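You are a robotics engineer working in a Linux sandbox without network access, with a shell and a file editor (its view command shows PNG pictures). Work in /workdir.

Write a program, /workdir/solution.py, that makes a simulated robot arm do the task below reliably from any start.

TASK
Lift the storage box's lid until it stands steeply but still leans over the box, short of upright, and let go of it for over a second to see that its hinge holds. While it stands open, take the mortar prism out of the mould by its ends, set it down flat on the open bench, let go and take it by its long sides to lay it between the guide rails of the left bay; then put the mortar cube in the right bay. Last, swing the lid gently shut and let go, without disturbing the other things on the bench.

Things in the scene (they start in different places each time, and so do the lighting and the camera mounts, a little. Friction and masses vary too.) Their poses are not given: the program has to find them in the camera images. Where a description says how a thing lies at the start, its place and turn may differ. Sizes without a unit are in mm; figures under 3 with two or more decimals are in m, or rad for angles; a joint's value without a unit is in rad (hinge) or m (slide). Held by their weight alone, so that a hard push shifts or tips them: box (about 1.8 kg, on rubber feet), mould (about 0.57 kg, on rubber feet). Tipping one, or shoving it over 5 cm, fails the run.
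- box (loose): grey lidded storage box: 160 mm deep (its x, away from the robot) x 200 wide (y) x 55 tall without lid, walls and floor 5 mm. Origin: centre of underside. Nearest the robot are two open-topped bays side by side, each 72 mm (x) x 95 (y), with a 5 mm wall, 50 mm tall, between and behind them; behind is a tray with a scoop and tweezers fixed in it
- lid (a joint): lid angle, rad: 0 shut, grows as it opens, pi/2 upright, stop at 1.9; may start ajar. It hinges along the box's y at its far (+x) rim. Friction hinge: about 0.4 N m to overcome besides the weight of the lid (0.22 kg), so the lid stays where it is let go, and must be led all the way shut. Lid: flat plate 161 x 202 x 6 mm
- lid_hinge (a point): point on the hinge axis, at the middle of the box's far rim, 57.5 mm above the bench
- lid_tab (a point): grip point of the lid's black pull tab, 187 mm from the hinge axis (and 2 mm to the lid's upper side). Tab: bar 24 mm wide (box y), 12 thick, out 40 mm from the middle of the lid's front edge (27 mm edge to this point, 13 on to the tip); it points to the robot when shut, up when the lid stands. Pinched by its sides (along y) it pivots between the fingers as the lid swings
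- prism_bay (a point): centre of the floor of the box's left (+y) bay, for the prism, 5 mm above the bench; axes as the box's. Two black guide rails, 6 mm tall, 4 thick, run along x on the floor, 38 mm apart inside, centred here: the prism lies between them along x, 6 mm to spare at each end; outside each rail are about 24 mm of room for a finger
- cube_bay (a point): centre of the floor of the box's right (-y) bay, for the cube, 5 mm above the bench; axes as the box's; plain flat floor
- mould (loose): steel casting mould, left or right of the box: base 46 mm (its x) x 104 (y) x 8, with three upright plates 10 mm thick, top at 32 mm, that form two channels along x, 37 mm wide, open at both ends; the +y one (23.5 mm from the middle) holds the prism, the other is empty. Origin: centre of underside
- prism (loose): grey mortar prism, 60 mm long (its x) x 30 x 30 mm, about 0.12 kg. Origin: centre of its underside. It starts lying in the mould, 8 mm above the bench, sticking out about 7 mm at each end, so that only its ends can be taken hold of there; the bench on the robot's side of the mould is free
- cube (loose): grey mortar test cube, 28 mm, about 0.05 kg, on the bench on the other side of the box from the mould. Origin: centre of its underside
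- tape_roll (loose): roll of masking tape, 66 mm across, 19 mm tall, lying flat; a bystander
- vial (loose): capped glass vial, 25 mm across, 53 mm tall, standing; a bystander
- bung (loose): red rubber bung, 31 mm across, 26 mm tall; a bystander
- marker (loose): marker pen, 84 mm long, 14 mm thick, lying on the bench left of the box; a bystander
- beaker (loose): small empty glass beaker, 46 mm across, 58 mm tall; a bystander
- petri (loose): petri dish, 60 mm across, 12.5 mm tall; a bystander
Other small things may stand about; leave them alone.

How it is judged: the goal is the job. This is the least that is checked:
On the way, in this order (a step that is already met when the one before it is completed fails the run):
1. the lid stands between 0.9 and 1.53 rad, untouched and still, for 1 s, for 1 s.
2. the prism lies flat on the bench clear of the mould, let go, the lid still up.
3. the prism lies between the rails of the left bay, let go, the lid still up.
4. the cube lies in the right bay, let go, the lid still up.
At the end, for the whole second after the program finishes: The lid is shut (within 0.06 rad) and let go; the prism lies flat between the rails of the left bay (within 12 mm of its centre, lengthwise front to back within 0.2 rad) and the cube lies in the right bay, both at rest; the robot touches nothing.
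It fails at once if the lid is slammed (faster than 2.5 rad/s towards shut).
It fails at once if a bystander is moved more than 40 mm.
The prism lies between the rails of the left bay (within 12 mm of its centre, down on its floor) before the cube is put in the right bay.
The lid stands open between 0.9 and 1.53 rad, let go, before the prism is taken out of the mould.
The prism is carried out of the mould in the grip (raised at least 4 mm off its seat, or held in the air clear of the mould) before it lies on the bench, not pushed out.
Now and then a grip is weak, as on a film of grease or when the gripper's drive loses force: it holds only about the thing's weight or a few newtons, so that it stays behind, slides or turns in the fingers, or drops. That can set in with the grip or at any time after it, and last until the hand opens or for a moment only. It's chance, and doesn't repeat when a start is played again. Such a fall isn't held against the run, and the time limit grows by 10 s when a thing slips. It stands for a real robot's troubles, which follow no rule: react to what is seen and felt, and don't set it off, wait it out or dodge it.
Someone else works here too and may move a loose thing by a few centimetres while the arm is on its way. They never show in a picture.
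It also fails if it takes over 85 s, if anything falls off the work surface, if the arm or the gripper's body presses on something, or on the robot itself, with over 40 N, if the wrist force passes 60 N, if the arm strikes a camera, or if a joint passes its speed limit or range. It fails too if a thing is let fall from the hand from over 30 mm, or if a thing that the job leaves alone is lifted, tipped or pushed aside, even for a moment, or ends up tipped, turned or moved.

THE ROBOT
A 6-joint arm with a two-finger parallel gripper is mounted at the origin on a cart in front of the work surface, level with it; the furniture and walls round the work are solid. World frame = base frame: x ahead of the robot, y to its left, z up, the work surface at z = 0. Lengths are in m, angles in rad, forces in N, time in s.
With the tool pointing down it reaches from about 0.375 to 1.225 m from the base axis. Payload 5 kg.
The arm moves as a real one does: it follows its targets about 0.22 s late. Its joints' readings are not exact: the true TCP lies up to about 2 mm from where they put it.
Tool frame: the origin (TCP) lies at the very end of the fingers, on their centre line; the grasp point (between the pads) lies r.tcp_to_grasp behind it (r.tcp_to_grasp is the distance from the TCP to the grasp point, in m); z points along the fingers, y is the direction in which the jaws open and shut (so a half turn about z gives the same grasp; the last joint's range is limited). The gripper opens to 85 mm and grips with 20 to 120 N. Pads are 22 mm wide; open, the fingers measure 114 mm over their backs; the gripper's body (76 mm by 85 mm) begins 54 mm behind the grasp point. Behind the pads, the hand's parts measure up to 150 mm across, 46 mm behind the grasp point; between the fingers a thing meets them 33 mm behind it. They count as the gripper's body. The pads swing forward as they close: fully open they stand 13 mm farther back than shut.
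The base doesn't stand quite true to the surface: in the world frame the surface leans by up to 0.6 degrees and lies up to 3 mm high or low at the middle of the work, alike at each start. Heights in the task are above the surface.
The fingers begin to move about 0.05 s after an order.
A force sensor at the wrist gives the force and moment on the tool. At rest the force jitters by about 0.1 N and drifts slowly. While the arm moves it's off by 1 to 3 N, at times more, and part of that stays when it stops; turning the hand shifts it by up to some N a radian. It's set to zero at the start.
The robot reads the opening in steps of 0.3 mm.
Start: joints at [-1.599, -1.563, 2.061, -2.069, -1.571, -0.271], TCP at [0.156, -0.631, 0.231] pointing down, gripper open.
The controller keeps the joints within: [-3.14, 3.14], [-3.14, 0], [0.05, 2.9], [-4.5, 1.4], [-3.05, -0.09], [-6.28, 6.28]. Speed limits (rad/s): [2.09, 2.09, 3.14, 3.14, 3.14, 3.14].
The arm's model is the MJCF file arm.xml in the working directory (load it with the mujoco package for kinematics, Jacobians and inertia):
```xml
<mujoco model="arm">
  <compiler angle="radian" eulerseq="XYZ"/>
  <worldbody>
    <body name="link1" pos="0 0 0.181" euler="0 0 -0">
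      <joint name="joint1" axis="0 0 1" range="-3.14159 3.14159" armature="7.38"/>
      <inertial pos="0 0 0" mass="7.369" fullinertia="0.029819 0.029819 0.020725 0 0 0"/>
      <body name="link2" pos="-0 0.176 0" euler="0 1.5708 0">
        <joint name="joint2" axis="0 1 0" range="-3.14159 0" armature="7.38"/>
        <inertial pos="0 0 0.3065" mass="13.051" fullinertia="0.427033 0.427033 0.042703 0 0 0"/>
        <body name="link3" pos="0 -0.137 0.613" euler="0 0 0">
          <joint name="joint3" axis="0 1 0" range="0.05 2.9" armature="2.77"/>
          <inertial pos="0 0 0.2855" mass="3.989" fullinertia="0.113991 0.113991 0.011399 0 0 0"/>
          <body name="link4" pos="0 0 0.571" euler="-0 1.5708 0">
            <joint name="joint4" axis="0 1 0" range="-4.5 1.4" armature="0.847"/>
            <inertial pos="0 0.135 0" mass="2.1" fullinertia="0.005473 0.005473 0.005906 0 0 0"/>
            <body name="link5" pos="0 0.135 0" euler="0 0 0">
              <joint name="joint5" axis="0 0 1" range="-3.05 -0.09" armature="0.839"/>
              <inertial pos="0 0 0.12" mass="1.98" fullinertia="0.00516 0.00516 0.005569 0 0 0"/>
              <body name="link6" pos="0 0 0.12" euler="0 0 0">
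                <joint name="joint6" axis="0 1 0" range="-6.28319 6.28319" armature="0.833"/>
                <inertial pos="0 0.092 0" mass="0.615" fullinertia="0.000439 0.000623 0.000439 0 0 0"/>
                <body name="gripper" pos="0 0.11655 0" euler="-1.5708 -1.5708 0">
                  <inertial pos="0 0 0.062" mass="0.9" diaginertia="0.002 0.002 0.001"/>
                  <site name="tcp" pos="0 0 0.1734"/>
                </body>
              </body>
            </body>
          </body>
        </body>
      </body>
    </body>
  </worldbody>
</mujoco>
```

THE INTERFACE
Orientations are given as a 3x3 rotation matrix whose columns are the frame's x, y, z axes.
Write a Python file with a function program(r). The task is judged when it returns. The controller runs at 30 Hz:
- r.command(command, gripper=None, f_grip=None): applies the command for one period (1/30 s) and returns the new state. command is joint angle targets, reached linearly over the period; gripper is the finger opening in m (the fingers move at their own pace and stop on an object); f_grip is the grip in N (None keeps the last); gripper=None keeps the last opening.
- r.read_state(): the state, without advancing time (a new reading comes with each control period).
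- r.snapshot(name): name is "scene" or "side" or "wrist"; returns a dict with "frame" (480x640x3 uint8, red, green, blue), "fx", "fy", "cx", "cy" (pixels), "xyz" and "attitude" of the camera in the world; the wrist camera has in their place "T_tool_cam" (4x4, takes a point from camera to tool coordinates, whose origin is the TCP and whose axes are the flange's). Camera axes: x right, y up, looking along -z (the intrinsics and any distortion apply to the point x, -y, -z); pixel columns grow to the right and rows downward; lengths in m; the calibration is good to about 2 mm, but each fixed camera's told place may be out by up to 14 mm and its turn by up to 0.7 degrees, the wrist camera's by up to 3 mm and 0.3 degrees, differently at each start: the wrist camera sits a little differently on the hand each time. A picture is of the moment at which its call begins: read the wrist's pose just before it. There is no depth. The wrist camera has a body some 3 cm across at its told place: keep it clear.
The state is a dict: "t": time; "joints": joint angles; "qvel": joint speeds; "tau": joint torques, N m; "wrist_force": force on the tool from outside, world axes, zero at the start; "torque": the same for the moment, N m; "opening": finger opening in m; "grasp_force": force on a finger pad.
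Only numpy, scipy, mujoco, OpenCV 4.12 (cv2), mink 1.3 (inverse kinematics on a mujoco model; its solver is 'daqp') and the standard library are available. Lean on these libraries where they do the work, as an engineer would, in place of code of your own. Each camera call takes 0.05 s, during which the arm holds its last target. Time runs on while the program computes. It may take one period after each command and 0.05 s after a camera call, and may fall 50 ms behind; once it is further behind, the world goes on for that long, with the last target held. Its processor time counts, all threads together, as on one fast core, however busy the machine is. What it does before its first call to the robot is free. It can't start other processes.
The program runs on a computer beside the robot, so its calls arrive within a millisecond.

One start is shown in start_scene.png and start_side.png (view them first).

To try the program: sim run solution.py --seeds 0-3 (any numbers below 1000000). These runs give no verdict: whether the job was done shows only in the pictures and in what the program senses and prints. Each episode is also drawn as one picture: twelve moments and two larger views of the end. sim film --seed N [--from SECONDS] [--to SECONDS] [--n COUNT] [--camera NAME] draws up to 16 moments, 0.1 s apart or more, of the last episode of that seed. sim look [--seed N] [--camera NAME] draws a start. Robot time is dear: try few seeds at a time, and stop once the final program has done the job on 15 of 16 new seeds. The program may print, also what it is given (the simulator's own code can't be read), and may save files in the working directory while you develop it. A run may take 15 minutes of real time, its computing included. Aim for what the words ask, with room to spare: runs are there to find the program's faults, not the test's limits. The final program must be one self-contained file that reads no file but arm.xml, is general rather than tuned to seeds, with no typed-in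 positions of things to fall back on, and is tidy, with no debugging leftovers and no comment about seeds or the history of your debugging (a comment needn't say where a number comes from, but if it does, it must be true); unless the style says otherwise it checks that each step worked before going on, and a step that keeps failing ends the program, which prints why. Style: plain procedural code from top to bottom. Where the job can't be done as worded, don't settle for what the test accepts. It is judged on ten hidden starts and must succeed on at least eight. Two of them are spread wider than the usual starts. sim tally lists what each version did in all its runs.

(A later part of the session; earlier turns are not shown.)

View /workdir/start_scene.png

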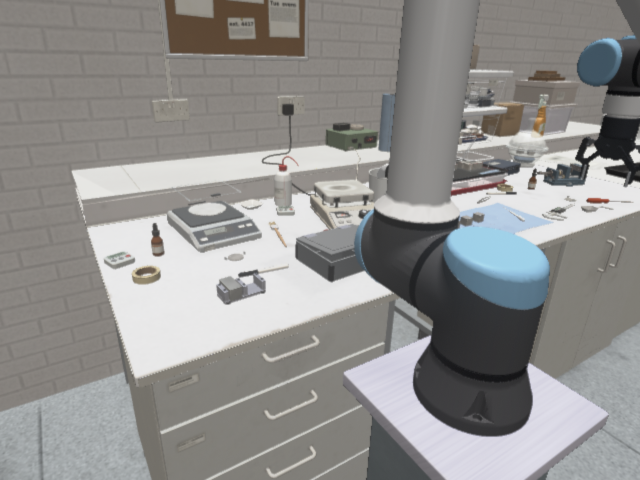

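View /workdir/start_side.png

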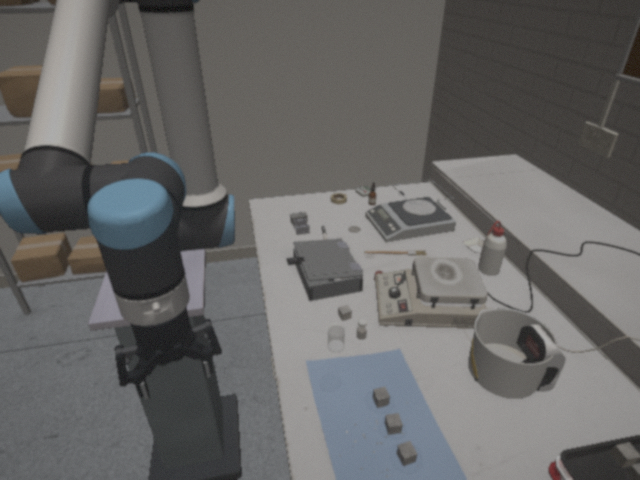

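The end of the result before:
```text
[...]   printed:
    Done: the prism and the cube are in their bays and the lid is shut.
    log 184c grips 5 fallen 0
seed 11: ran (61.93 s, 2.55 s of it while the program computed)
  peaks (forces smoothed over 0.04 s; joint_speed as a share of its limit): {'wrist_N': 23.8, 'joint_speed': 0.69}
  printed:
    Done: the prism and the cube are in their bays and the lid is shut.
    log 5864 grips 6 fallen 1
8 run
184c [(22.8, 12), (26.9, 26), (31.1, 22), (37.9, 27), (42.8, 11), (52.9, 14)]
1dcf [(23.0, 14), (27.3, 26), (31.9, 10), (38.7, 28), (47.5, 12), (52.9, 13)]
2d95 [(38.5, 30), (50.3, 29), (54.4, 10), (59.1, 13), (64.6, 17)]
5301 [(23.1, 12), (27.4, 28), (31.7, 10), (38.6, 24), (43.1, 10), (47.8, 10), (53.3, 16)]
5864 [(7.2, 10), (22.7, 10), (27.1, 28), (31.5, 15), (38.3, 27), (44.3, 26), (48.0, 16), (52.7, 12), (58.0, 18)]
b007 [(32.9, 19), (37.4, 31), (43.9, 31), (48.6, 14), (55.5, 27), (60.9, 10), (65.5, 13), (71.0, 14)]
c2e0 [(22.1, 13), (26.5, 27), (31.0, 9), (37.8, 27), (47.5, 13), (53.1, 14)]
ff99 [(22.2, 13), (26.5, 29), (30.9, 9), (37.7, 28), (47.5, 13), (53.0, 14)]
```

```bash
cd /workdir; for n in b007 2d95 5864; do echo == $n; cut -c1-130 data/r_$n.txt | grep -v -e choose -e touch_down; done; python dev/tr.py 184c 26.2,27.3,1
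```

```text
== b007
0.0 connect .
3.0   #1 box_model [ 0.5276 -0.0291  0.0017  0.1893  0.048   0.    ] 0.877 | 0.87 0.23 0.22
3.0   #1 filled_mould_model [ 0.3026  0.3107  0.0017 -0.0159  0.      0.    ] 0.308 | 0.26 0.25 0.24
3.0   #1 filled_mould_model [ 0.4439 -0.2634  0.0016 -0.2401  0.      0.    ] 0.579 | 0.30 0.23 0.22
4.8   #2 box_model [ 0.527  -0.0307 -0.0002  0.1921  0.0819  0.    ] 0.963 | 0.96 0.96 0.96
6.0   #3 box_model [ 0.5348 -0.0188 -0.0002  0.1966  0.0819  0.    ] 0.461 | 0.24 0.19 0.14
6.0 swing_lid [ 0.5348 -0.0188 -0.0002  0.1966  0.0819  0.    ]
7.4   #4 box_model [ 0.5343 -0.018   0.0018  0.1916  0.0661  0.    ] 0.963 | 0.96 0.96 0.96
8.7   #5 box_model [ 0.5347 -0.0187  0.0018  0.1931  0.0661  0.    ] 0.597 | 0.24 0.22 0.18
10.1 close_hand True hand [ 0.4322 -0.0387  0.0606  0.1931] op 0.0234 gf 25.7
14.2 swing_lid [ 0.5347 -0.0187  0.0018  0.1931  1.43    0.    ]
15.1   #6 box_model [ 0.5355 -0.0178 -0.0013  0.1902  1.3784  0.    ] 0.878 | 0.83 0.83 0.82
16.6   #7 box_model [ 0.5355 -0.0177 -0.0015  0.1899  1.3789  0.    ] 0.860 | 0.82 0.81 0.81
16.6 open_lid [ 0.5355 -0.0177 -0.0015  0.1899  1.3789  0.    ]
18.1   #8 filled_mould_model [ 0.4427 -0.2686  0.0005 -0.2486  0.      0.    ] 0.674 | 0.47 0.44 0.38
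19.8   #9 filled_mould_model [ 0.4421 -0.2692 -0.0003 -0.2337  0.      0.    ] 0.663 | 0.31 0.22 0.20
19.8   #9 prism_model [ 0.4494 -0.2448  0.021  -0.2299  0.      0.    ] 0.749 | 0.43 0.40 0.34
21.2 close_hand True hand [ 0.4494 -0.2448  0.0156  1.3409] op 0.0595 gf 25.6
21.2 free_spot [ 0.4035 -0.1553 -0.0003] 1.341
24.9   #10 filled_mould_model [ 0.4432 -0.268  -0.0007 -0.2492  0.      0.    ] 0.711 | 0.42 0.40 0.40
24.9   #10 prism_model [ 0.4516 -0.243   0.0162 -0.2378 -0.0294 -0.0272] 0.921 | 0.85 0.84 0.84 0.78 0.74 0.73 0.71 0.65 0.65
24.9 find_brick [ 0.4516 -0.2431  0.0162 -0.2341 -0.0294 -0.0339]
24.9 find_again [ 0.4516 -0.2431  0.0162 -0.2341 -0.0294 -0.0339] .
27.2   #11 filled_mould_model [ 0.4419 -0.2692 -0.0023 -0.2346  0.      0.    ] 0.705 | 0.48 0.40 0.34
27.2   #11 prism_model [ 0.449  -0.2427  0.0152 -0.2327 -0.0294 -0.0339] 0.828 | 0.43 0.38 0.37
28.7 close_hand True hand [ 0.449  -0.2427  0.0083  1.3381] op 0.0595 gf 27.1
28.7 free_spot [ 0.4034 -0.1553 -0.0023] 1.338
30.0   inhand [-0.0002  0.0001  0.0011  0.      0.     -0.0268] 1.000
33.1 back_off None hand [ 0.4034 -0.1553  0.0001  1.3381] op 0.0595 gf 27.2
34.2   #13 prism_model [ 0.403  -0.1566  0.0112  2.9068  0.      0.    ] 0.896 | 0.49 0.46 0.14
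34.2 unmould_prism [ 0.403  -0.1566  0.0112  2.9068  0.      0.    ] .
36.2   #14 prism_model [ 0.4034 -0.1565  0.0103  2.9059  0.      0.    ] 0.989 | 0.43 0.43 0.17
37.5 close_hand True hand [ 0.4034 -0.1565  0.0079 -0.2357] op 0.0296 gf 25.0
40.5   #15 filled_mould_model [ 0.443  -0.2675 -0.0019 -0.2368  0.      0.    ] 0.695 | 0.52 0.48 0.40
40.5   #15 prism_model [ 0.4047 -0.1558  0.0104 -0.2335 -0.0311  0.0256] 1.000 | 0.75 0.68 0.68 0.65 0.63 0.62 0.61 0.57 0.55
40.5 find_brick [ 0.4047 -0.1558  0.0103 -0.2334 -0.0314  0.0254]
40.5 find_again [ 0.404  -0.1556  0.0135 -0.2317  0.      0.    ] .
40.5 lies_in_bay False
42.6   #16 prism_model [ 0.4027 -0.1561  0.0122 -0.2414  0.      0.    ] 0.754 | 0.54 0.46 0.36
44.0 close_hand True hand [ 0.4027 -0.1561  0.0102 -0.2414] op 0.0293 gf 25.0
45.6   inhand [ 0.001   0.0005 -0.0044  0.     -0.0286  0.    ] 1.000
45.6   #17 box_model [ 0.5355 -0.0235 -0.0015  0.1891  1.3789  0.    ] 0.307 | 0.30 0.24 0.16
48.8 back_off None hand [0.4862 0.0234 0.0175 0.1904] op 0.0293 gf 24.8
51.1   #18 box_model [ 0.5355 -0.0178 -0.0015  0.1894  1.3791  0.    ] 0.875 | 0.83 0.80 0.80
51.1   #18 prism_model [0.4872 0.0247 0.0182 0.2026 0.     0.    ] 0.983 | 0.78 0.50 0.33
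51.1 lies_in_bay True
51.1 stow None
52.7   #19 cube_model [ 0.5816  0.2953  0.0121 -0.8024  0.      0.    ] 0.849 | 0.85 0.47 0.45 0.43 0.42 0.40 0.39 0.39 0.38
52.7 find_brick [ 0.5817  0.2954  0.0118 -0.8035  0.      0.    ]
54.3   #20 cube_model [ 0.5805  0.2936  0.0116 -0.7585  0.      0.    ] 0.920 | 0.54 0.34 0.28
55.6 close_hand True hand [0.5805 0.2936 0.0096 0.8123] op 0.0275 gf 25.3
58.2   inhand [ 0.      0.0001  0.0003  0.     -0.0249  0.    ] 0.945
58.2   #21 box_model [ 0.5347 -0.0192 -0.0015  0.1899  1.3791  0.    ] 0.295 | 0.24 0.23 0.14
61.1 back_off None hand [ 0.5061 -0.0748  0.0132  0.1894] op 0.0275 gf 25.0
63.4   #22 box_model [ 0.5354 -0.0177 -0.0015  0.1894  1.3791  0.    ] 0.868 | 0.82 0.80 0.80
63.4   #22 cube_model [ 0.5061 -0.0734  0.0175  0.1798  0.      0.    ] 0.901 | 0.62 0.48 0.34
63.4 lies_in_bay True
63.4 stow None
64.3   #23 box_model [ 0.5354 -0.0178 -0.0015  0.1893  1.3791  0.    ] 0.860 | 0.46 0.44 0.37
65.7 close_hand True hand [ 0.5829 -0.0087  0.227   0.1893] op 0.0237 gf 23.8
71.2 back_off None hand [ 0.4291 -0.0381  0.0386  0.1893] op 0.0237 gf 24.4
72.3 swing_lid [ 0.5354 -0.0178 -0.0015  0.1893  0.      0.    ]
73.5   #24 box_model [ 0.5362 -0.0173 -0.0007  0.1888  0.0179  0.    ] 0.972 | 0.97 0.97 0.97
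73.5 shut_lid None
== 2d95
0.0 connect .
3.0   #1 box_model [0.5114 0.1151 0.0022 0.177  0.1654 0.    ] 0.787 | 0.71 0.64 0.22
3.0   #1 filled_mould_model [0.4852 0.3783 0.0026 0.1003 0.     0.    ] 0.480 | 0.39 0.37 0.32
3.0   #1 filled_mould_model [ 0.2981 -0.1961  0.0022  0.0603  0.      0.    ] 0.400 | 0.36 0.33 0.33
3.0   #1 filled_mould_model [0.4852 0.3783 0.0026 0.1003 0.     0.    ] 0.480 | 0.40 0.39 0.37
3.0   #1 filled_mould_model [ 0.2981 -0.1961  0.0022  0.0603  0.      0.    ] 0.400 | 0.36 0.36 0.33
5.5   #2 box_model [0.5114 0.1155 0.0027 0.1769 0.1309 0.    ] 0.914 | 0.91 0.91 0.89
6.7   #3 box_model [0.492  0.104  0.0027 0.175  0.1309 0.    ] 0.516 | 0.33 0.33 0.24
6.7 swing_lid [0.492  0.104  0.0027 0.175  0.1309 0.    ]
8.1   #4 box_model [0.493  0.1048 0.0001 0.1771 0.1623 0.    ] 0.926 | 0.89 0.89 0.89
9.3   #5 box_model [0.4927 0.1045 0.0001 0.1797 0.1623 0.    ] 0.535 | 0.29 0.29 0.23
10.7 close_hand True hand [0.3921 0.0863 0.0768 0.1797] op 0.0234 gf 25.5
14.7 swing_lid [0.4927 0.1045 0.0001 0.1797 1.43   0.    ]
15.5   #6 box_model [ 0.493   0.1047 -0.0014  0.1755  1.3712  0.    ] 0.875 | 0.84 0.82 0.81
17.1   #7 box_model [ 0.493   0.1048 -0.0016  0.175   1.3712  0.    ] 0.887 | 0.86 0.84 0.81
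17.1 open_lid [ 0.493   0.1048 -0.0016  0.175   1.3712  0.    ]
18.6   #8 filled_mould_model [0.4856 0.3796 0.0024 0.114  0.     0.    ] 0.645 | 0.44 0.42 0.41
20.4   #9 filled_mould_model [ 0.4879  0.3778 -0.0001  0.1055  0.      0.    ] 0.764 | 0.47 0.24 0.22
20.4   #9 prism_model [0.4841 0.4035 0.0217 0.0884 0.     0.    ] 0.988 | 0.41 0.30 0.25
21.8 close_hand True hand [ 0.4841  0.4035  0.0175 -1.4824] op 0.0595 gf 26.1
21.8 free_spot [ 0.3924  0.4152 -0.0001] -2.268
25.6   #10 filled_mould_model [0.4864 0.3794 0.0001 0.1149 0.     0.    ] 0.708 | 0.51 0.46 0.34
25.6   #10 prism_model [ 0.4843  0.4052  0.0166  0.0905 -0.0193  0.033 ] 0.942 | 0.70 0.69 0.67 0.66 0.65 0.64 0.58 0.55 0.43
25.6 find_brick [ 0.4843  0.4054  0.0166  0.1001 -0.0196  0.0501]
25.6 find_again [ 0.4843  0.4054  0.0166  0.1001 -0.0196  0.0501] .
28.1   #11 filled_mould_model [ 0.4879  0.3774 -0.0011  0.1068  0.      0.    ] 0.756 | 0.46 0.18 0.18
28.1   #11 prism_model [ 0.4848  0.4018  0.0163  0.1147 -0.0196  0.0501] 0.661 | 0.36 0.29 0.22
29.6 close_hand True hand [ 0.4848  0.4018  0.0087 -1.4561] op 0.0598 gf 26.0
29.6 free_spot [ 0.3924  0.4147 -0.0011] -2.241
31.3   inhand [ 0.0006  0.0002  0.0032  0.      0.     -0.0118] 0.992
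35.3   #13 prism_model [ 0.3935  0.4163  0.0126 -0.6876  0.      0.    ] 0.995 | 0.46 0.42 0.23
35.3 unmould_prism [ 0.3935  0.4163  0.0126 -0.6876  0.      0.    ] .
37.2   #14 prism_model [ 0.3935  0.4161  0.012  -0.6872  0.      0.    ] 0.984 | 0.35 0.32 0.29
38.6 close_hand True hand [ 0.3935  0.4161  0.0093 -0.6872] op 0.0296 gf 25.7
40.7   inhand [ 0.0006  0.0002 -0.001   0.     -0.013   0.    ] 1.000
40.7   #15 box_model [ 0.4932  0.1046 -0.0016  0.1772  1.3712  0.    ] 0.465 | 0.40 0.35 0.15
43.7 back_off None hand [0.4453 0.147  0.0143 0.1761] op 0.0296 gf 22.7
46.0   #16 box_model [ 0.493   0.1049 -0.0013  0.1746  1.3712  0.    ] 0.890 | 0.89 0.89 0.84
46.0   #16 prism_model [0.4445 0.1474 0.0186 0.1853 0.     0.    ] 0.959 | 0.78 0.44 0.25
46.0 lies_in_bay True
46.0 stow None
47.5   #17 cube_model [ 0.5042 -0.1841  0.0123 -0.2594  0.      0.    ] 0.930 | 0.62 0.56 0.53 0.53 0.51 0.51 0.46 0.45 0.41
47.5 find_brick [ 0.5044 -0.1841  0.0119 -0.2584  0.      0.    ]
49.1   #18 cube_model [ 0.5043 -0.1844  0.0115 -0.2762  0.      0.    ] 0.919 | 0.51 0.38 0.00
50.5 close_hand True hand [ 0.5043 -0.1844  0.0098 -0.2762] op 0.0275 gf 25.2
52.1   inhand [-0.0006 -0.      0.002   0.     -0.0302  0.    ] 0.813
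52.1   #19 box_model [ 0.4931  0.1041 -0.0013  0.1734  1.3712  0.    ] 0.393 | 0.30 0.30 0.18
54.6 back_off None hand [0.4639 0.0486 0.0158 0.174 ] op 0.0275 gf 24.9
56.9   #20 box_model [ 0.4929  0.1049 -0.0012  0.1749  1.3704  0.    ] 0.877 | 0.87 0.87 0.82
56.9   #20 cube_model [0.4636 0.0496 0.0178 0.1949 0.     0.    ] 0.919 | 0.68 0.58 0.30
56.9 lies_in_bay True
56.9 stow None
57.8   #21 box_model [ 0.4932  0.1047 -0.0012  0.1755  1.3704  0.    ] 0.856 | 0.56 0.35 0.28
59.2 close_hand True hand [0.5392 0.1129 0.227  0.1755] op 0.0237 gf 23.4
64.7 back_off None hand [0.387  0.086  0.0387 0.1755] op 0.0237 gf 24.3
65.8 swing_lid [ 0.4932  0.1047 -0.0012  0.1755  0.      0.    ]
67.0   #22 box_model [ 0.4938  0.1049 -0.0015  0.1762  0.0252  0.    ] 0.943 | 0.94 0.94 0.94
67.0 shut_lid None
== 5864
0.0 connect .
3.0   #1 box_model [0.5346 0.06   0.0006 0.0629 0.1957 0.    ] 0.812 | 0.50 0.46 0.30
3.0   #1 filled_mould_model [ 0.4774  0.3214  0.0009 -0.1011  0.      0.    ] 0.614 | 0.55 0.39 0.35
3.0   #1 filled_mould_model [ 0.3128 -0.1853  0.0006  0.4013  0.      0.    ] 0.298 | 0.25 0.23 0.22
4.8   #2 box_model [ 0.5335  0.0583 -0.      0.0628  0.1984  0.    ] 0.915 | 0.91 0.91 0.91
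6.0   #3 box_model [ 0.5323  0.0578 -0.      0.0565  0.1984  0.    ] 0.449 | 0.31 0.28 0.26
7.4 close_hand True hand [0.4316 0.0521 0.0833 0.0565] op 0.0234 gf 25.8
11.3 swing_lid [ 0.5323  0.0578 -0.      0.0565  1.43    0.    ]
12.2   #4 box_model [ 0.5334  0.0591 -0.0018  0.0517  1.3802  0.    ] 0.836 | 0.81 0.79 0.79
13.7   #5 box_model [ 0.5334  0.0592 -0.002   0.0514  1.3807  0.    ] 0.823 | 0.79 0.78 0.77
13.7 open_lid [ 0.5334  0.0592 -0.002   0.0514  1.3807  0.    ]
15.2   #6 filled_mould_model [ 0.4764  0.3204  0.0007 -0.0801  0.      0.    ] 0.662 | 0.44 0.40 0.39
17.2   #7 filled_mould_model [ 0.4767  0.3174 -0.0011 -0.0761  0.      0.    ] 0.706 | 0.47 0.38 0.14
17.2   #7 prism_model [ 0.4798  0.3435  0.0211 -0.088   0.      0.    ] 0.994 | 0.44 0.44 0.34
18.7 close_hand True hand [ 0.4798  0.3435  0.0158 -1.6588] op 0.0595 gf 26.4
18.7 free_spot [ 0.3925  0.3618 -0.0011] -0.873
20.2   inhand [ 0.001  -0.0006 -0.0042  0.      0.     -0.0135] 1.000
22.9 back_off None hand [ 0.3925  0.3618  0.0072 -0.8734] op 0.0595 gf 27.3
23.9   #9 prism_model [0.3925 0.3623 0.0126 0.6938 0.     0.    ] 0.931 | 0.22 0.21 0.15
23.9 unmould_prism [0.3925 0.3623 0.0126 0.6938 0.     0.    ] .
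25.8   #10 prism_model [0.3925 0.3626 0.0118 0.6992 0.     0.    ] 1.000 | 0.47 0.33 0.25
27.2 close_hand True hand [0.3925 0.3626 0.0093 0.6992] op 0.0293 gf 25.8
28.9   inhand [ 0.0003  0.0001 -0.002   0.     -0.0229  0.    ] 1.000
28.9   #11 box_model [ 0.5329  0.058  -0.002   0.0535  1.3807  0.    ] 0.444 | 0.33 0.26 0.15
31.7 back_off None hand [0.4913 0.1065 0.0152 0.0525] op 0.0293 gf 25.3
34.0   #12 box_model [ 0.5335  0.0592 -0.0019  0.0507  1.3802  0.    ] 0.865 | 0.79 0.78 0.77
34.0   #12 prism_model [0.4917 0.1083 0.0179 0.0571 0.     0.    ] 0.923 | 0.77 0.49 0.25
34.0 lies_in_bay True
34.0 stow None
35.5   #13 cube_model [ 0.4247 -0.1816  0.0119  0.386   0.      0.    ] 0.930 | 0.83 0.43 0.38 0.33 0.33 0.32 0.31 0.29 0.26
35.5 find_brick [ 0.4247 -0.1816  0.0117  0.3855  0.      0.    ]
37.1   #14 cube_model [ 0.4232 -0.1824  0.011   0.3549  0.      0.    ] 1.000 | 0.41 0.34 0.28
38.4 close_hand True hand [ 0.4232 -0.1824  0.0095  0.3549] op 0.0272 gf 25.2
41.4   #15 cube_model [ 0.4245 -0.1804  0.0112  0.3556 -0.0366 -0.0098] 0.983 | 0.62 0.59 0.57 0.57 0.54 0.52 0.52 0.50 0.39
41.4 find_brick [ 0.4245 -0.1804  0.0111  0.3546 -0.0371 -0.0098]
41.4 find_again [ 0.424  -0.1805  0.0121  0.3523  0.      0.    ] .
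41.4 lies_in_bay False
43.0   #16 cube_model [ 0.4229 -0.1821  0.0115  0.3443  0.      0.    ] 0.993 | 0.49 0.41 0.28
44.4 close_hand True hand [ 0.4229 -0.1821  0.01    0.3443] op 0.0272 gf 25.1
46.1   inhand [-0.0008 -0.      0.0016  0.     -0.034   0.    ] 0.908
46.1   #17 box_model [ 0.5328  0.0578 -0.0019  0.0509  1.3802  0.    ] 0.369 | 0.27 0.26 0.11
48.2 back_off None hand [0.4976 0.0066 0.017  0.0508] op 0.0272 gf 24.7
50.5   #18 box_model [ 0.5335  0.0593 -0.0018  0.0504  1.3797  0.    ] 0.875 | 0.87 0.78 0.78
50.5   #18 cube_model [0.4988 0.0081 0.0171 0.0837 0.     0.    ] 0.733 | 0.41 0.33 0.17
50.5 lies_in_bay True
50.5 stow None
51.4   #19 box_model [ 0.5335  0.059  -0.0018  0.051   1.3797  0.    ] 0.869 | 0.64 0.50 0.31
52.9 close_hand True hand [0.5819 0.0615 0.2266 0.051 ] op 0.0237 gf 23.2
58.2 back_off None hand [0.4275 0.0537 0.039  0.051 ] op 0.0237 gf 23.0
59.3 swing_lid [ 0.5335  0.059  -0.0018  0.051   0.      0.    ]
60.5   #20 box_model [ 0.5341  0.06   -0.0016  0.0518  0.0172  0.    ] 0.959 | 0.96 0.95 0.95
60.5 shut_lid None

26.23 cz 21.9 m 406.0 -216.8 33.8 y-0.14 F 3.0 1.4 -0.2 op 55.1 gf 0.0
26.27 cz 18.8 m 405.9 -216.7 30.2 y-0.14 F 2.8 1.0 -0.0 op 55.1 gf 0.0
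26.30 cz 16.1 m 405.8 -216.7 26.6 y-0.14 F 3.2 0.8 -0.3 op 55.1 gf 0.0
26.33 cz 13.9 m 405.7 -216.6 23.3 y-0.14 F 3.4 0.4 -0.1 op 55.1 gf 0.0
26.37 cz 12.2 m 405.7 -216.5 20.2 y-0.14 F 3.5 1.1 -0.5 op 55.1 gf 0.0
26.40 cz 11.0 m 405.6 -216.5 17.5 y-0.14 F 3.4 1.2 -0.1 op 55.1 gf 0.0
26.43 cz 10.4 m 405.6 -216.4 15.3 y-0.14 F 3.1 0.8 -0.6 op 55.1 gf 0.0
26.47 cz 10.1 m 405.5 -216.4 13.5 y-0.14 F 3.0 1.1 -0.6 op 55.1 gf 0.0
26.50 cz 10.0 m 405.5 -216.3 12.2 y-0.14 F 3.4 1.2 -0.3 op 55.1 gf 0.0
26.53 cz 10.0 m 405.5 -216.3 11.3 y-0.14 F 4.0 1.2 -0.3 op 55.1 gf 0.0
26.57 cz 10.0 m 405.5 -216.3 10.8 y-0.14 F 4.2 1.1 -0.4 op 55.1 gf 0.0
26.60 cz 10.0 m 405.5 -216.3 10.4 y-0.14 F 3.8 1.3 -0.0 op 55.1 gf 0.0
26.63 cz 10.0 m 405.5 -216.3 10.2 y-0.14 F 3.9 1.4 -0.1 op 55.1 gf 0.0
26.67 cz 10.0 m 405.5 -216.4 10.1 y-0.14 F 4.0 1.4 -0.1 op 55.1 gf 0.0
26.70 cz 10.0 m 405.5 -216.4 10.1 y-0.14 F 3.6 1.2 0.0 op 55.1 gf 0.0
26.73 cz 10.0 m 405.5 -216.4 10.0 y-0.14 F 3.6 1.4 0.0 op 55.1 gf 0.0
26.77 cz 10.0 m 405.6 -216.4 10.0 y-0.14 F 3.7 1.4 0.2 op 53.6 gf 0.0
26.80 cz 10.0 m 405.6 -216.4 10.0 y-0.14 F 3.6 1.5 -0.2 op 49.1 gf 0.0
26.83 cz 10.0 m 405.6 -216.4 10.0 y-0.14 F 3.5 1.4 -0.0 op 44.4 gf 0.0
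26.87 cz 10.0 m 405.6 -216.4 10.0 y-0.14 F 3.6 1.5 -0.3 op 39.4 gf 0.0
26.90 cz 10.0 m 405.6 -216.4 10.0 y-0.14 F 3.5 1.5 -0.1 op 34.3 gf 0.0
26.93 cz 10.0 m 405.6 -216.4 10.0 y-0.14 F -1.8 2.0 25.8 op 29.6 gf 21.6
26.97 cz 10.0 m 405.7 -216.5 10.1 y-0.14 F 2.7 2.6 2.9 op 29.3 gf 25.1
27.00 cz 10.0 m 405.7 -216.5 10.1 y-0.14 F 3.2 2.1 3.2 op 29.3 gf 25.2
27.03 cz 10.0 m 405.7 -216.5 10.1 y-0.14 F 3.2 2.0 3.5 op 29.3 gf 25.2
27.07 cz 10.0 m 405.7 -216.5 10.1 y-0.14 F 3.2 2.1 3.2 op 29.3 gf 25.2
27.10 cz 10.1 m 405.7 -216.5 10.1 y-0.14 F 3.2 2.0 3.2 op 29.3 gf 25.2
27.13 cz 10.9 m 405.7 -216.5 10.1 y-0.14 F 3.8 1.7 2.0 op 29.3 gf 25.0
27.17 cz 12.8 m 405.6 -216.5 10.2 y-0.14 F 3.6 2.0 -1.2 op 29.3 gf 24.8
27.20 cz 15.9 m 405.5 -216.4 10.6 y-0.14 F 3.8 1.7 -1.6 op 29.3 gf 24.8
27.23 cz 20.4 m 405.4 -216.3 11.6 y-0.14 F 3.8 2.1 -2.5 op 29.3 gf 24.8
27.27 cz 26.2 m 405.3 -216.2 13.5 y-0.14 F 3.7 2.0 -3.4 op 29.3 gf 24.8
```

```bash
cd /workdir; cat > dev/t7.py <<'E'
import sys,pickle,glob,re;sys.path.insert(0,'.')
from solution import *
np.set_printoptions(precision=4,suppress=True,linewidth=200)
R=[]
for f in sorted(glob.glob('data/r_*.pkl')):
    L=pickle.load(open(f,'rb'));r=dict(close=[],n=f[7:11])
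    for k,t in enumerate(L['txt']):
        m=re.search(r'#(\d+) box_model \[(.*?)\]',t)
        if m:
            i=int(m[1]);b=np.array(m[2].split(),float);v=make_view(*L['shots'][i][0])
            if 'open_lid' in L['txt'][k+1]:r['open']=(v,b)
            if 'shut_lid' in L['txt'][k+1]:r['shut']=(v,b)
            if 'inhand' in L['txt'][k-1]:
                mask_out(v,[bl for j,bl in L['fits'] if j==i][0]);r['close'].append(v)
    R.append(r)
if __name__=='__main__':
  I=[]
  for r in R:
    if r['n'] in('b007','5864'):
      for v in r['close'][:1]+[r['open'][0]]:
        im=(255*((np.exp(v.log)-20).clip(0,255)/255)**.6).astype('u1');im[v.free==0,2]=160
        im=cv2.resize(im,None,fx=2,fy=2,interpolation=cv2.INTER_CUBIC);bl=box_model(r['open'][1]);p,d=edge_points(bl,.002);p=p[unhidden(v,p,bl)]
        for u in project(v,p): cv2.circle(im,tuple(((u+.5)*2).astype(int)),1,(255,0,0),-1)
        I.append(im[120:900,:1080])
  cv2.imwrite('data/m.png',np.vstack([np.hstack(I[:2]),np.hstack(I[2:])])[...,::-1])
E
python dev/t7.py
```

View /workdir/data/m.png

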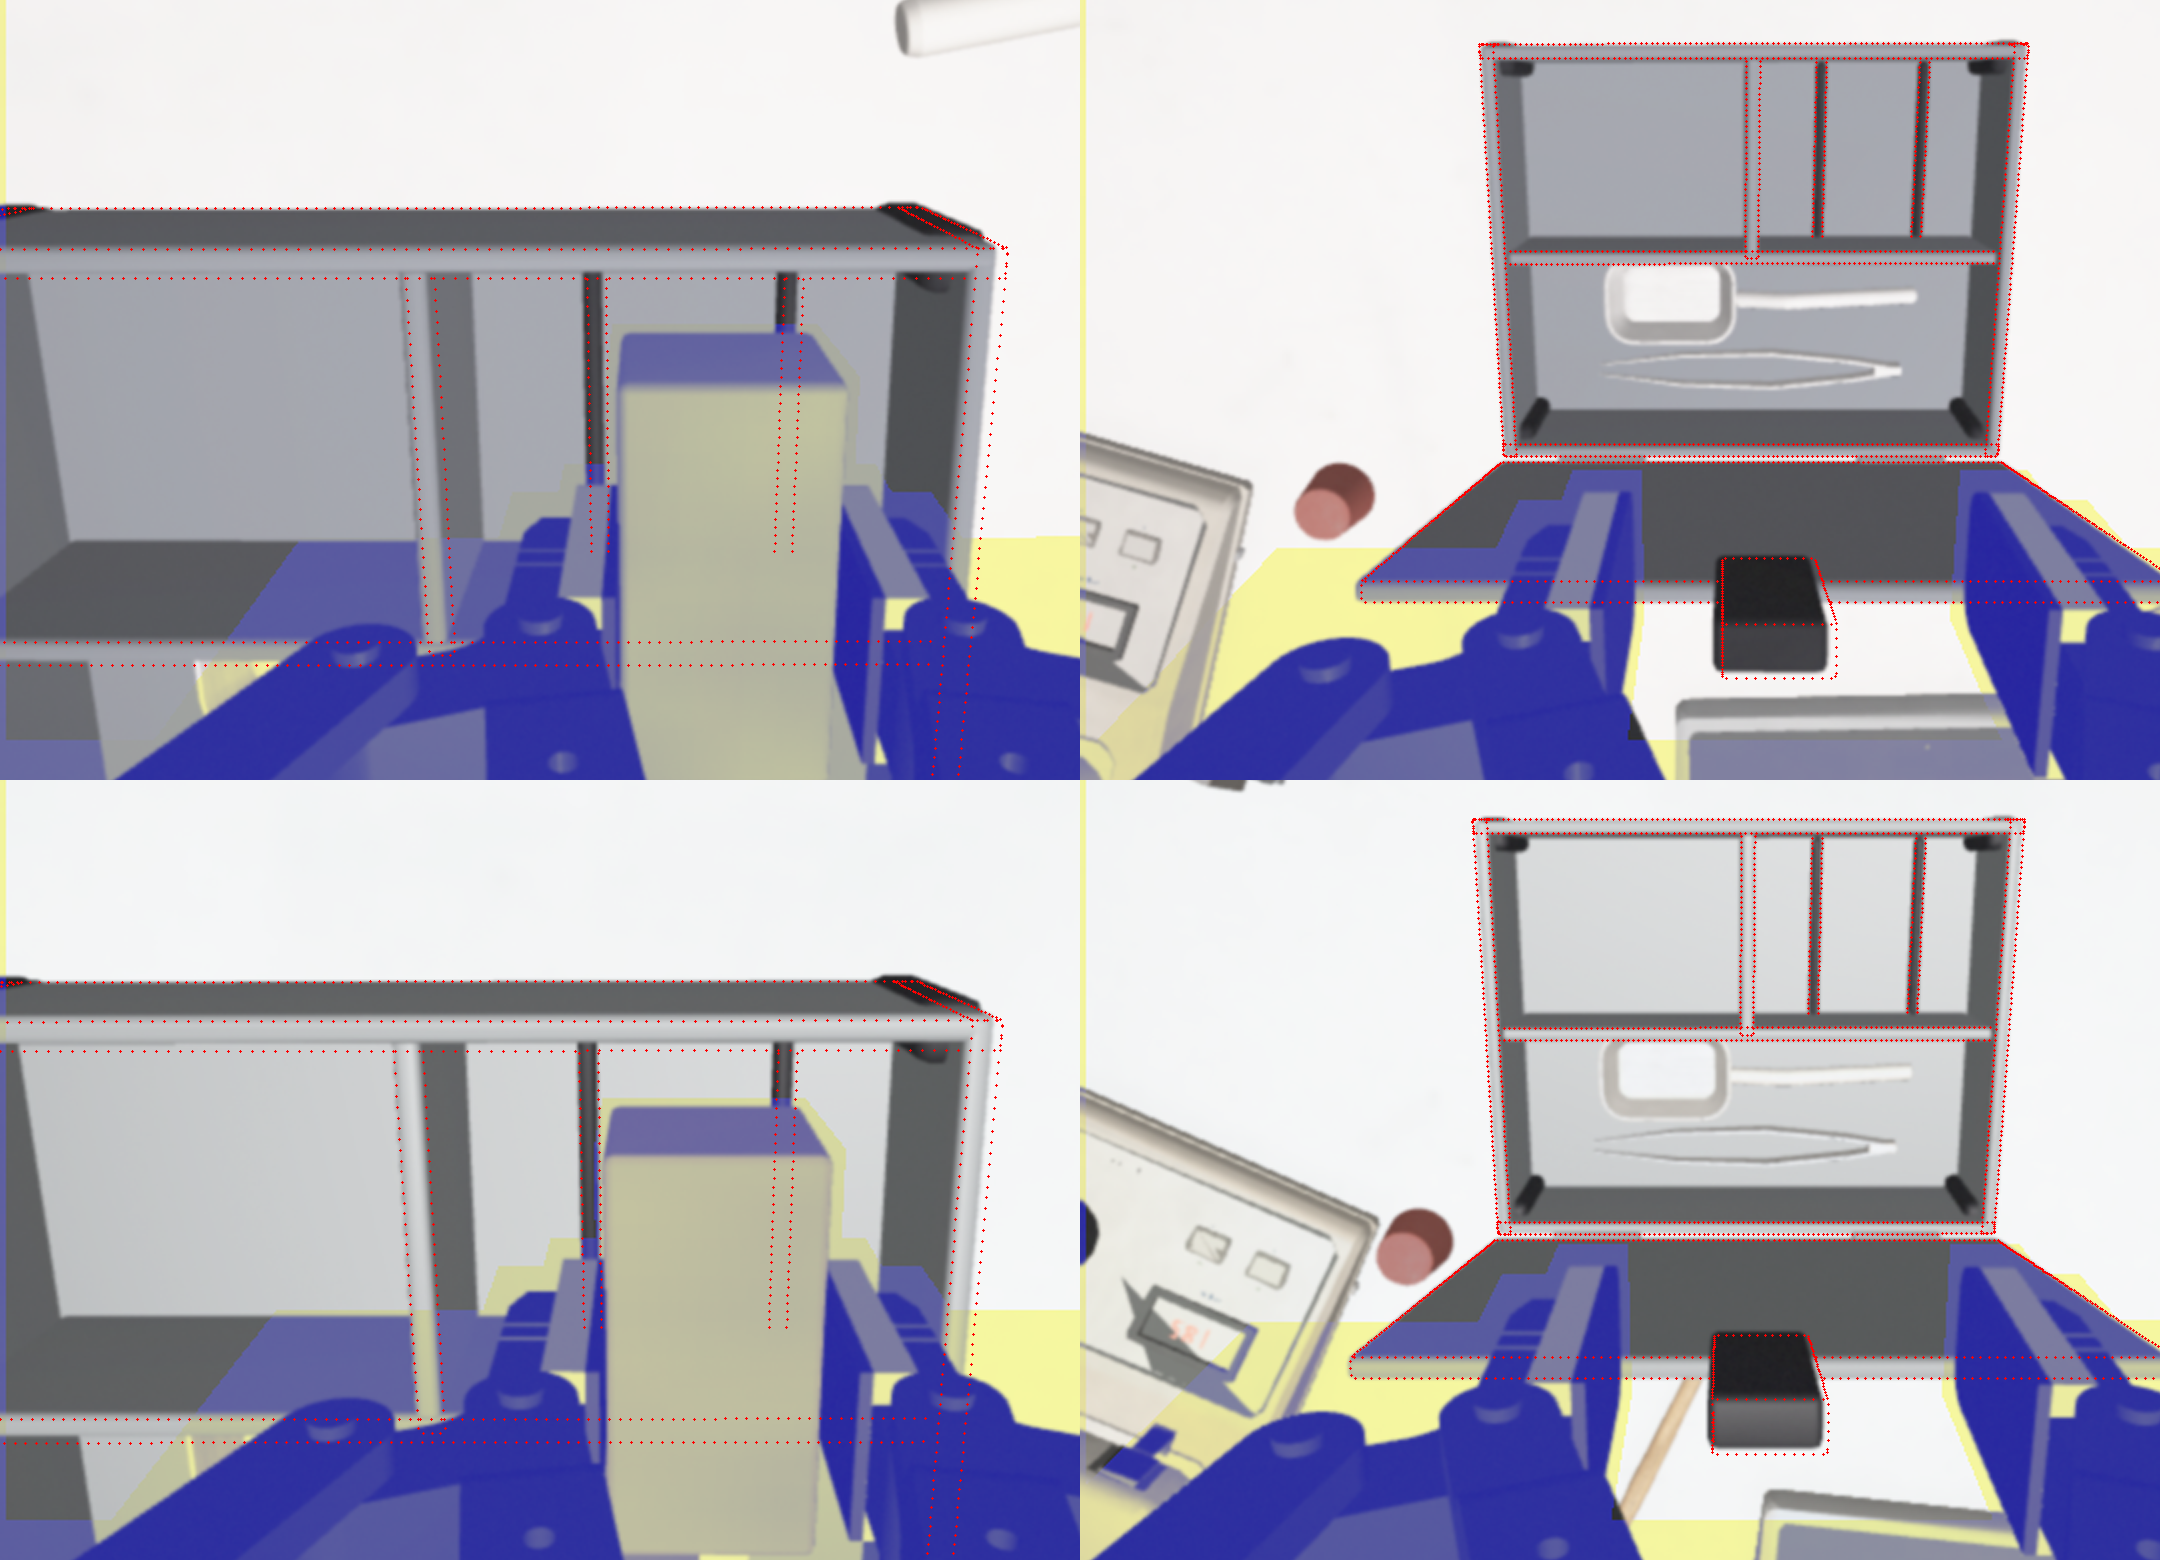

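```bash
cd /workdir; cat > dev/t8.py <<'E'
from t7 import *
import solution as S
bm=S.box_model
def mk(e,t):
    def m(b):
        T=level_frame(b)
        return bm(b)[:2]+[block(T,(-80+e,-75-e),(-100+e,100-e),(0,55-t)),block(T,(75+e,80-e),(-100+e,100-e),(0,55-t)),block(T,(-80+e,80-e),(-100+e,-95-e),(0,55-t)),block(T,(-80+e,80-e),(95+e,100-e),(0,55-t)),
          block(T,(-3+e,2-e),(-97,97),(2,50-t)),block(T,(-77,0),(-2.5+e,2.5-e),(2,50-t)),block(T,(-75,-3),(2.5,95),(2,5)),block(T,(-75,-3),(-95,-2.5),(2,5))]+bm(b)[8:]
    return m
for e,t in((0,0),(.3,.3),(.4,.8),(.6,.6),(.3,1.2)):
    S.box_model=m=mk(e,t);O=[];C=[];Z=[]
    for r in R:
        v,b=r['open']
        for _ in range(2):b,q=refine(v,m,b,[.02,.02,.003,.2,.2,0])
        s,qs=refine(r['shut'][0],m,np.r_[b[:4],0,0],[.02,.02,.003,.2,.2,0]);O.append([q,b[2]*1e3,s[2]*1e3,s[4]])
        for v in r['close']:
            f=locate(v,m,varied(b+[.02,-.015,0,0,0,0],np.arange(-.2,.21,.04)),(.045,.045),.003,[.02,.02,0,.2,0,0]);c,qc=refine(v,m,b,[.02,.02,0,.2,0,0])
            C.append(np.r_[qc,(c-b)[:2]*1e3,(c-b)[3],np.hypot(*(f[0][0]-b)[:2])*1e3,max([x[1] for x in f if np.hypot(*(x[0]-b)[:2])>.003]+[0])])
    C=np.array(C);print(e,t,np.mean(O,0),np.array(O)[:,3],'\n  close mean',C.mean(0),'min',C.min(0),'max',C.max(0))
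E
OMP_NUM_THREADS=1 python dev/t8.py
```

```text
0 0 [ 0.8927 -1.5836 -0.9754  0.0191] [0.0182 0.0201 0.0259 0.0147 0.0179 0.0187 0.0182 0.019 ] 
  close mean [ 0.44   -0.9461 -0.3408  0.0008  1.1715  0.2508] min [ 0.3745 -1.8363 -1.3536 -0.0036  0.1591  0.1631] max [0.5196 0.1185 0.6842 0.0046 1.9816 0.3701]
0.3 0.3 [ 0.898  -1.2493 -0.5431  0.0155] [ 0.0167  0.0195  0.0242  0.0171  0.0152  0.0188 -0.0074  0.0203] 
  close mean [ 0.4922 -0.7525 -0.2986  0.0013  1.0307  0.3189] min [ 0.4363 -1.6401 -1.49   -0.004   0.0776  0.2392] max [0.5607 0.1003 0.7618 0.0057 1.8461 0.3831]
0.4 0.8 [ 0.8998 -0.8694 -0.0514  0.0115] [-0.0069  0.0182  0.0236  0.016   0.0113  0.0179 -0.0074  0.0196] 
  close mean [ 0.4802 -0.7125 -0.2492  0.0012  1.3233  0.3058] min [ 0.4251 -1.5717 -1.5349 -0.0045  0.8158  0.2448] max [0.5397 0.0306 0.8567 0.0072 3.6719 0.4183]
0.6 0.6 [ 0.8851 -1.3791 -0.358   0.0139] [-0.0063  0.0225  0.026   0.0142  0.0131  0.0195  0.0033  0.0188] 
  close mean [ 0.4465 -0.7856 -0.0213  0.0008  1.211   0.2879] min [ 0.3549 -1.5063 -1.3047 -0.0064  0.2408  0.2303] max [ 0.5378 -0.1939  1.1856  0.0093  2.0883  0.3664]
0.3 1.2 [ 0.9006 -0.4553 -0.0493  0.0115] [ 0.0062  0.0162  0.0213  0.0145  0.0072  0.017  -0.008   0.0172] 
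  close mean [ 0.4938 -0.751  -0.3216  0.0009  1.0389  0.3254] min [ 0.4256 -1.6101 -1.4879 -0.0035  0.1651  0.2746] max [ 0.5633 -0.011   0.7278  0.0049  1.7803  0.3837]
/workdir/solution.py:227: RuntimeWarning: divide by zero encountered in divide
  score = match.take(pixel_index(view, u / w, v / w) + layer[:, None] * view.free.size).mean(axis=0)
```

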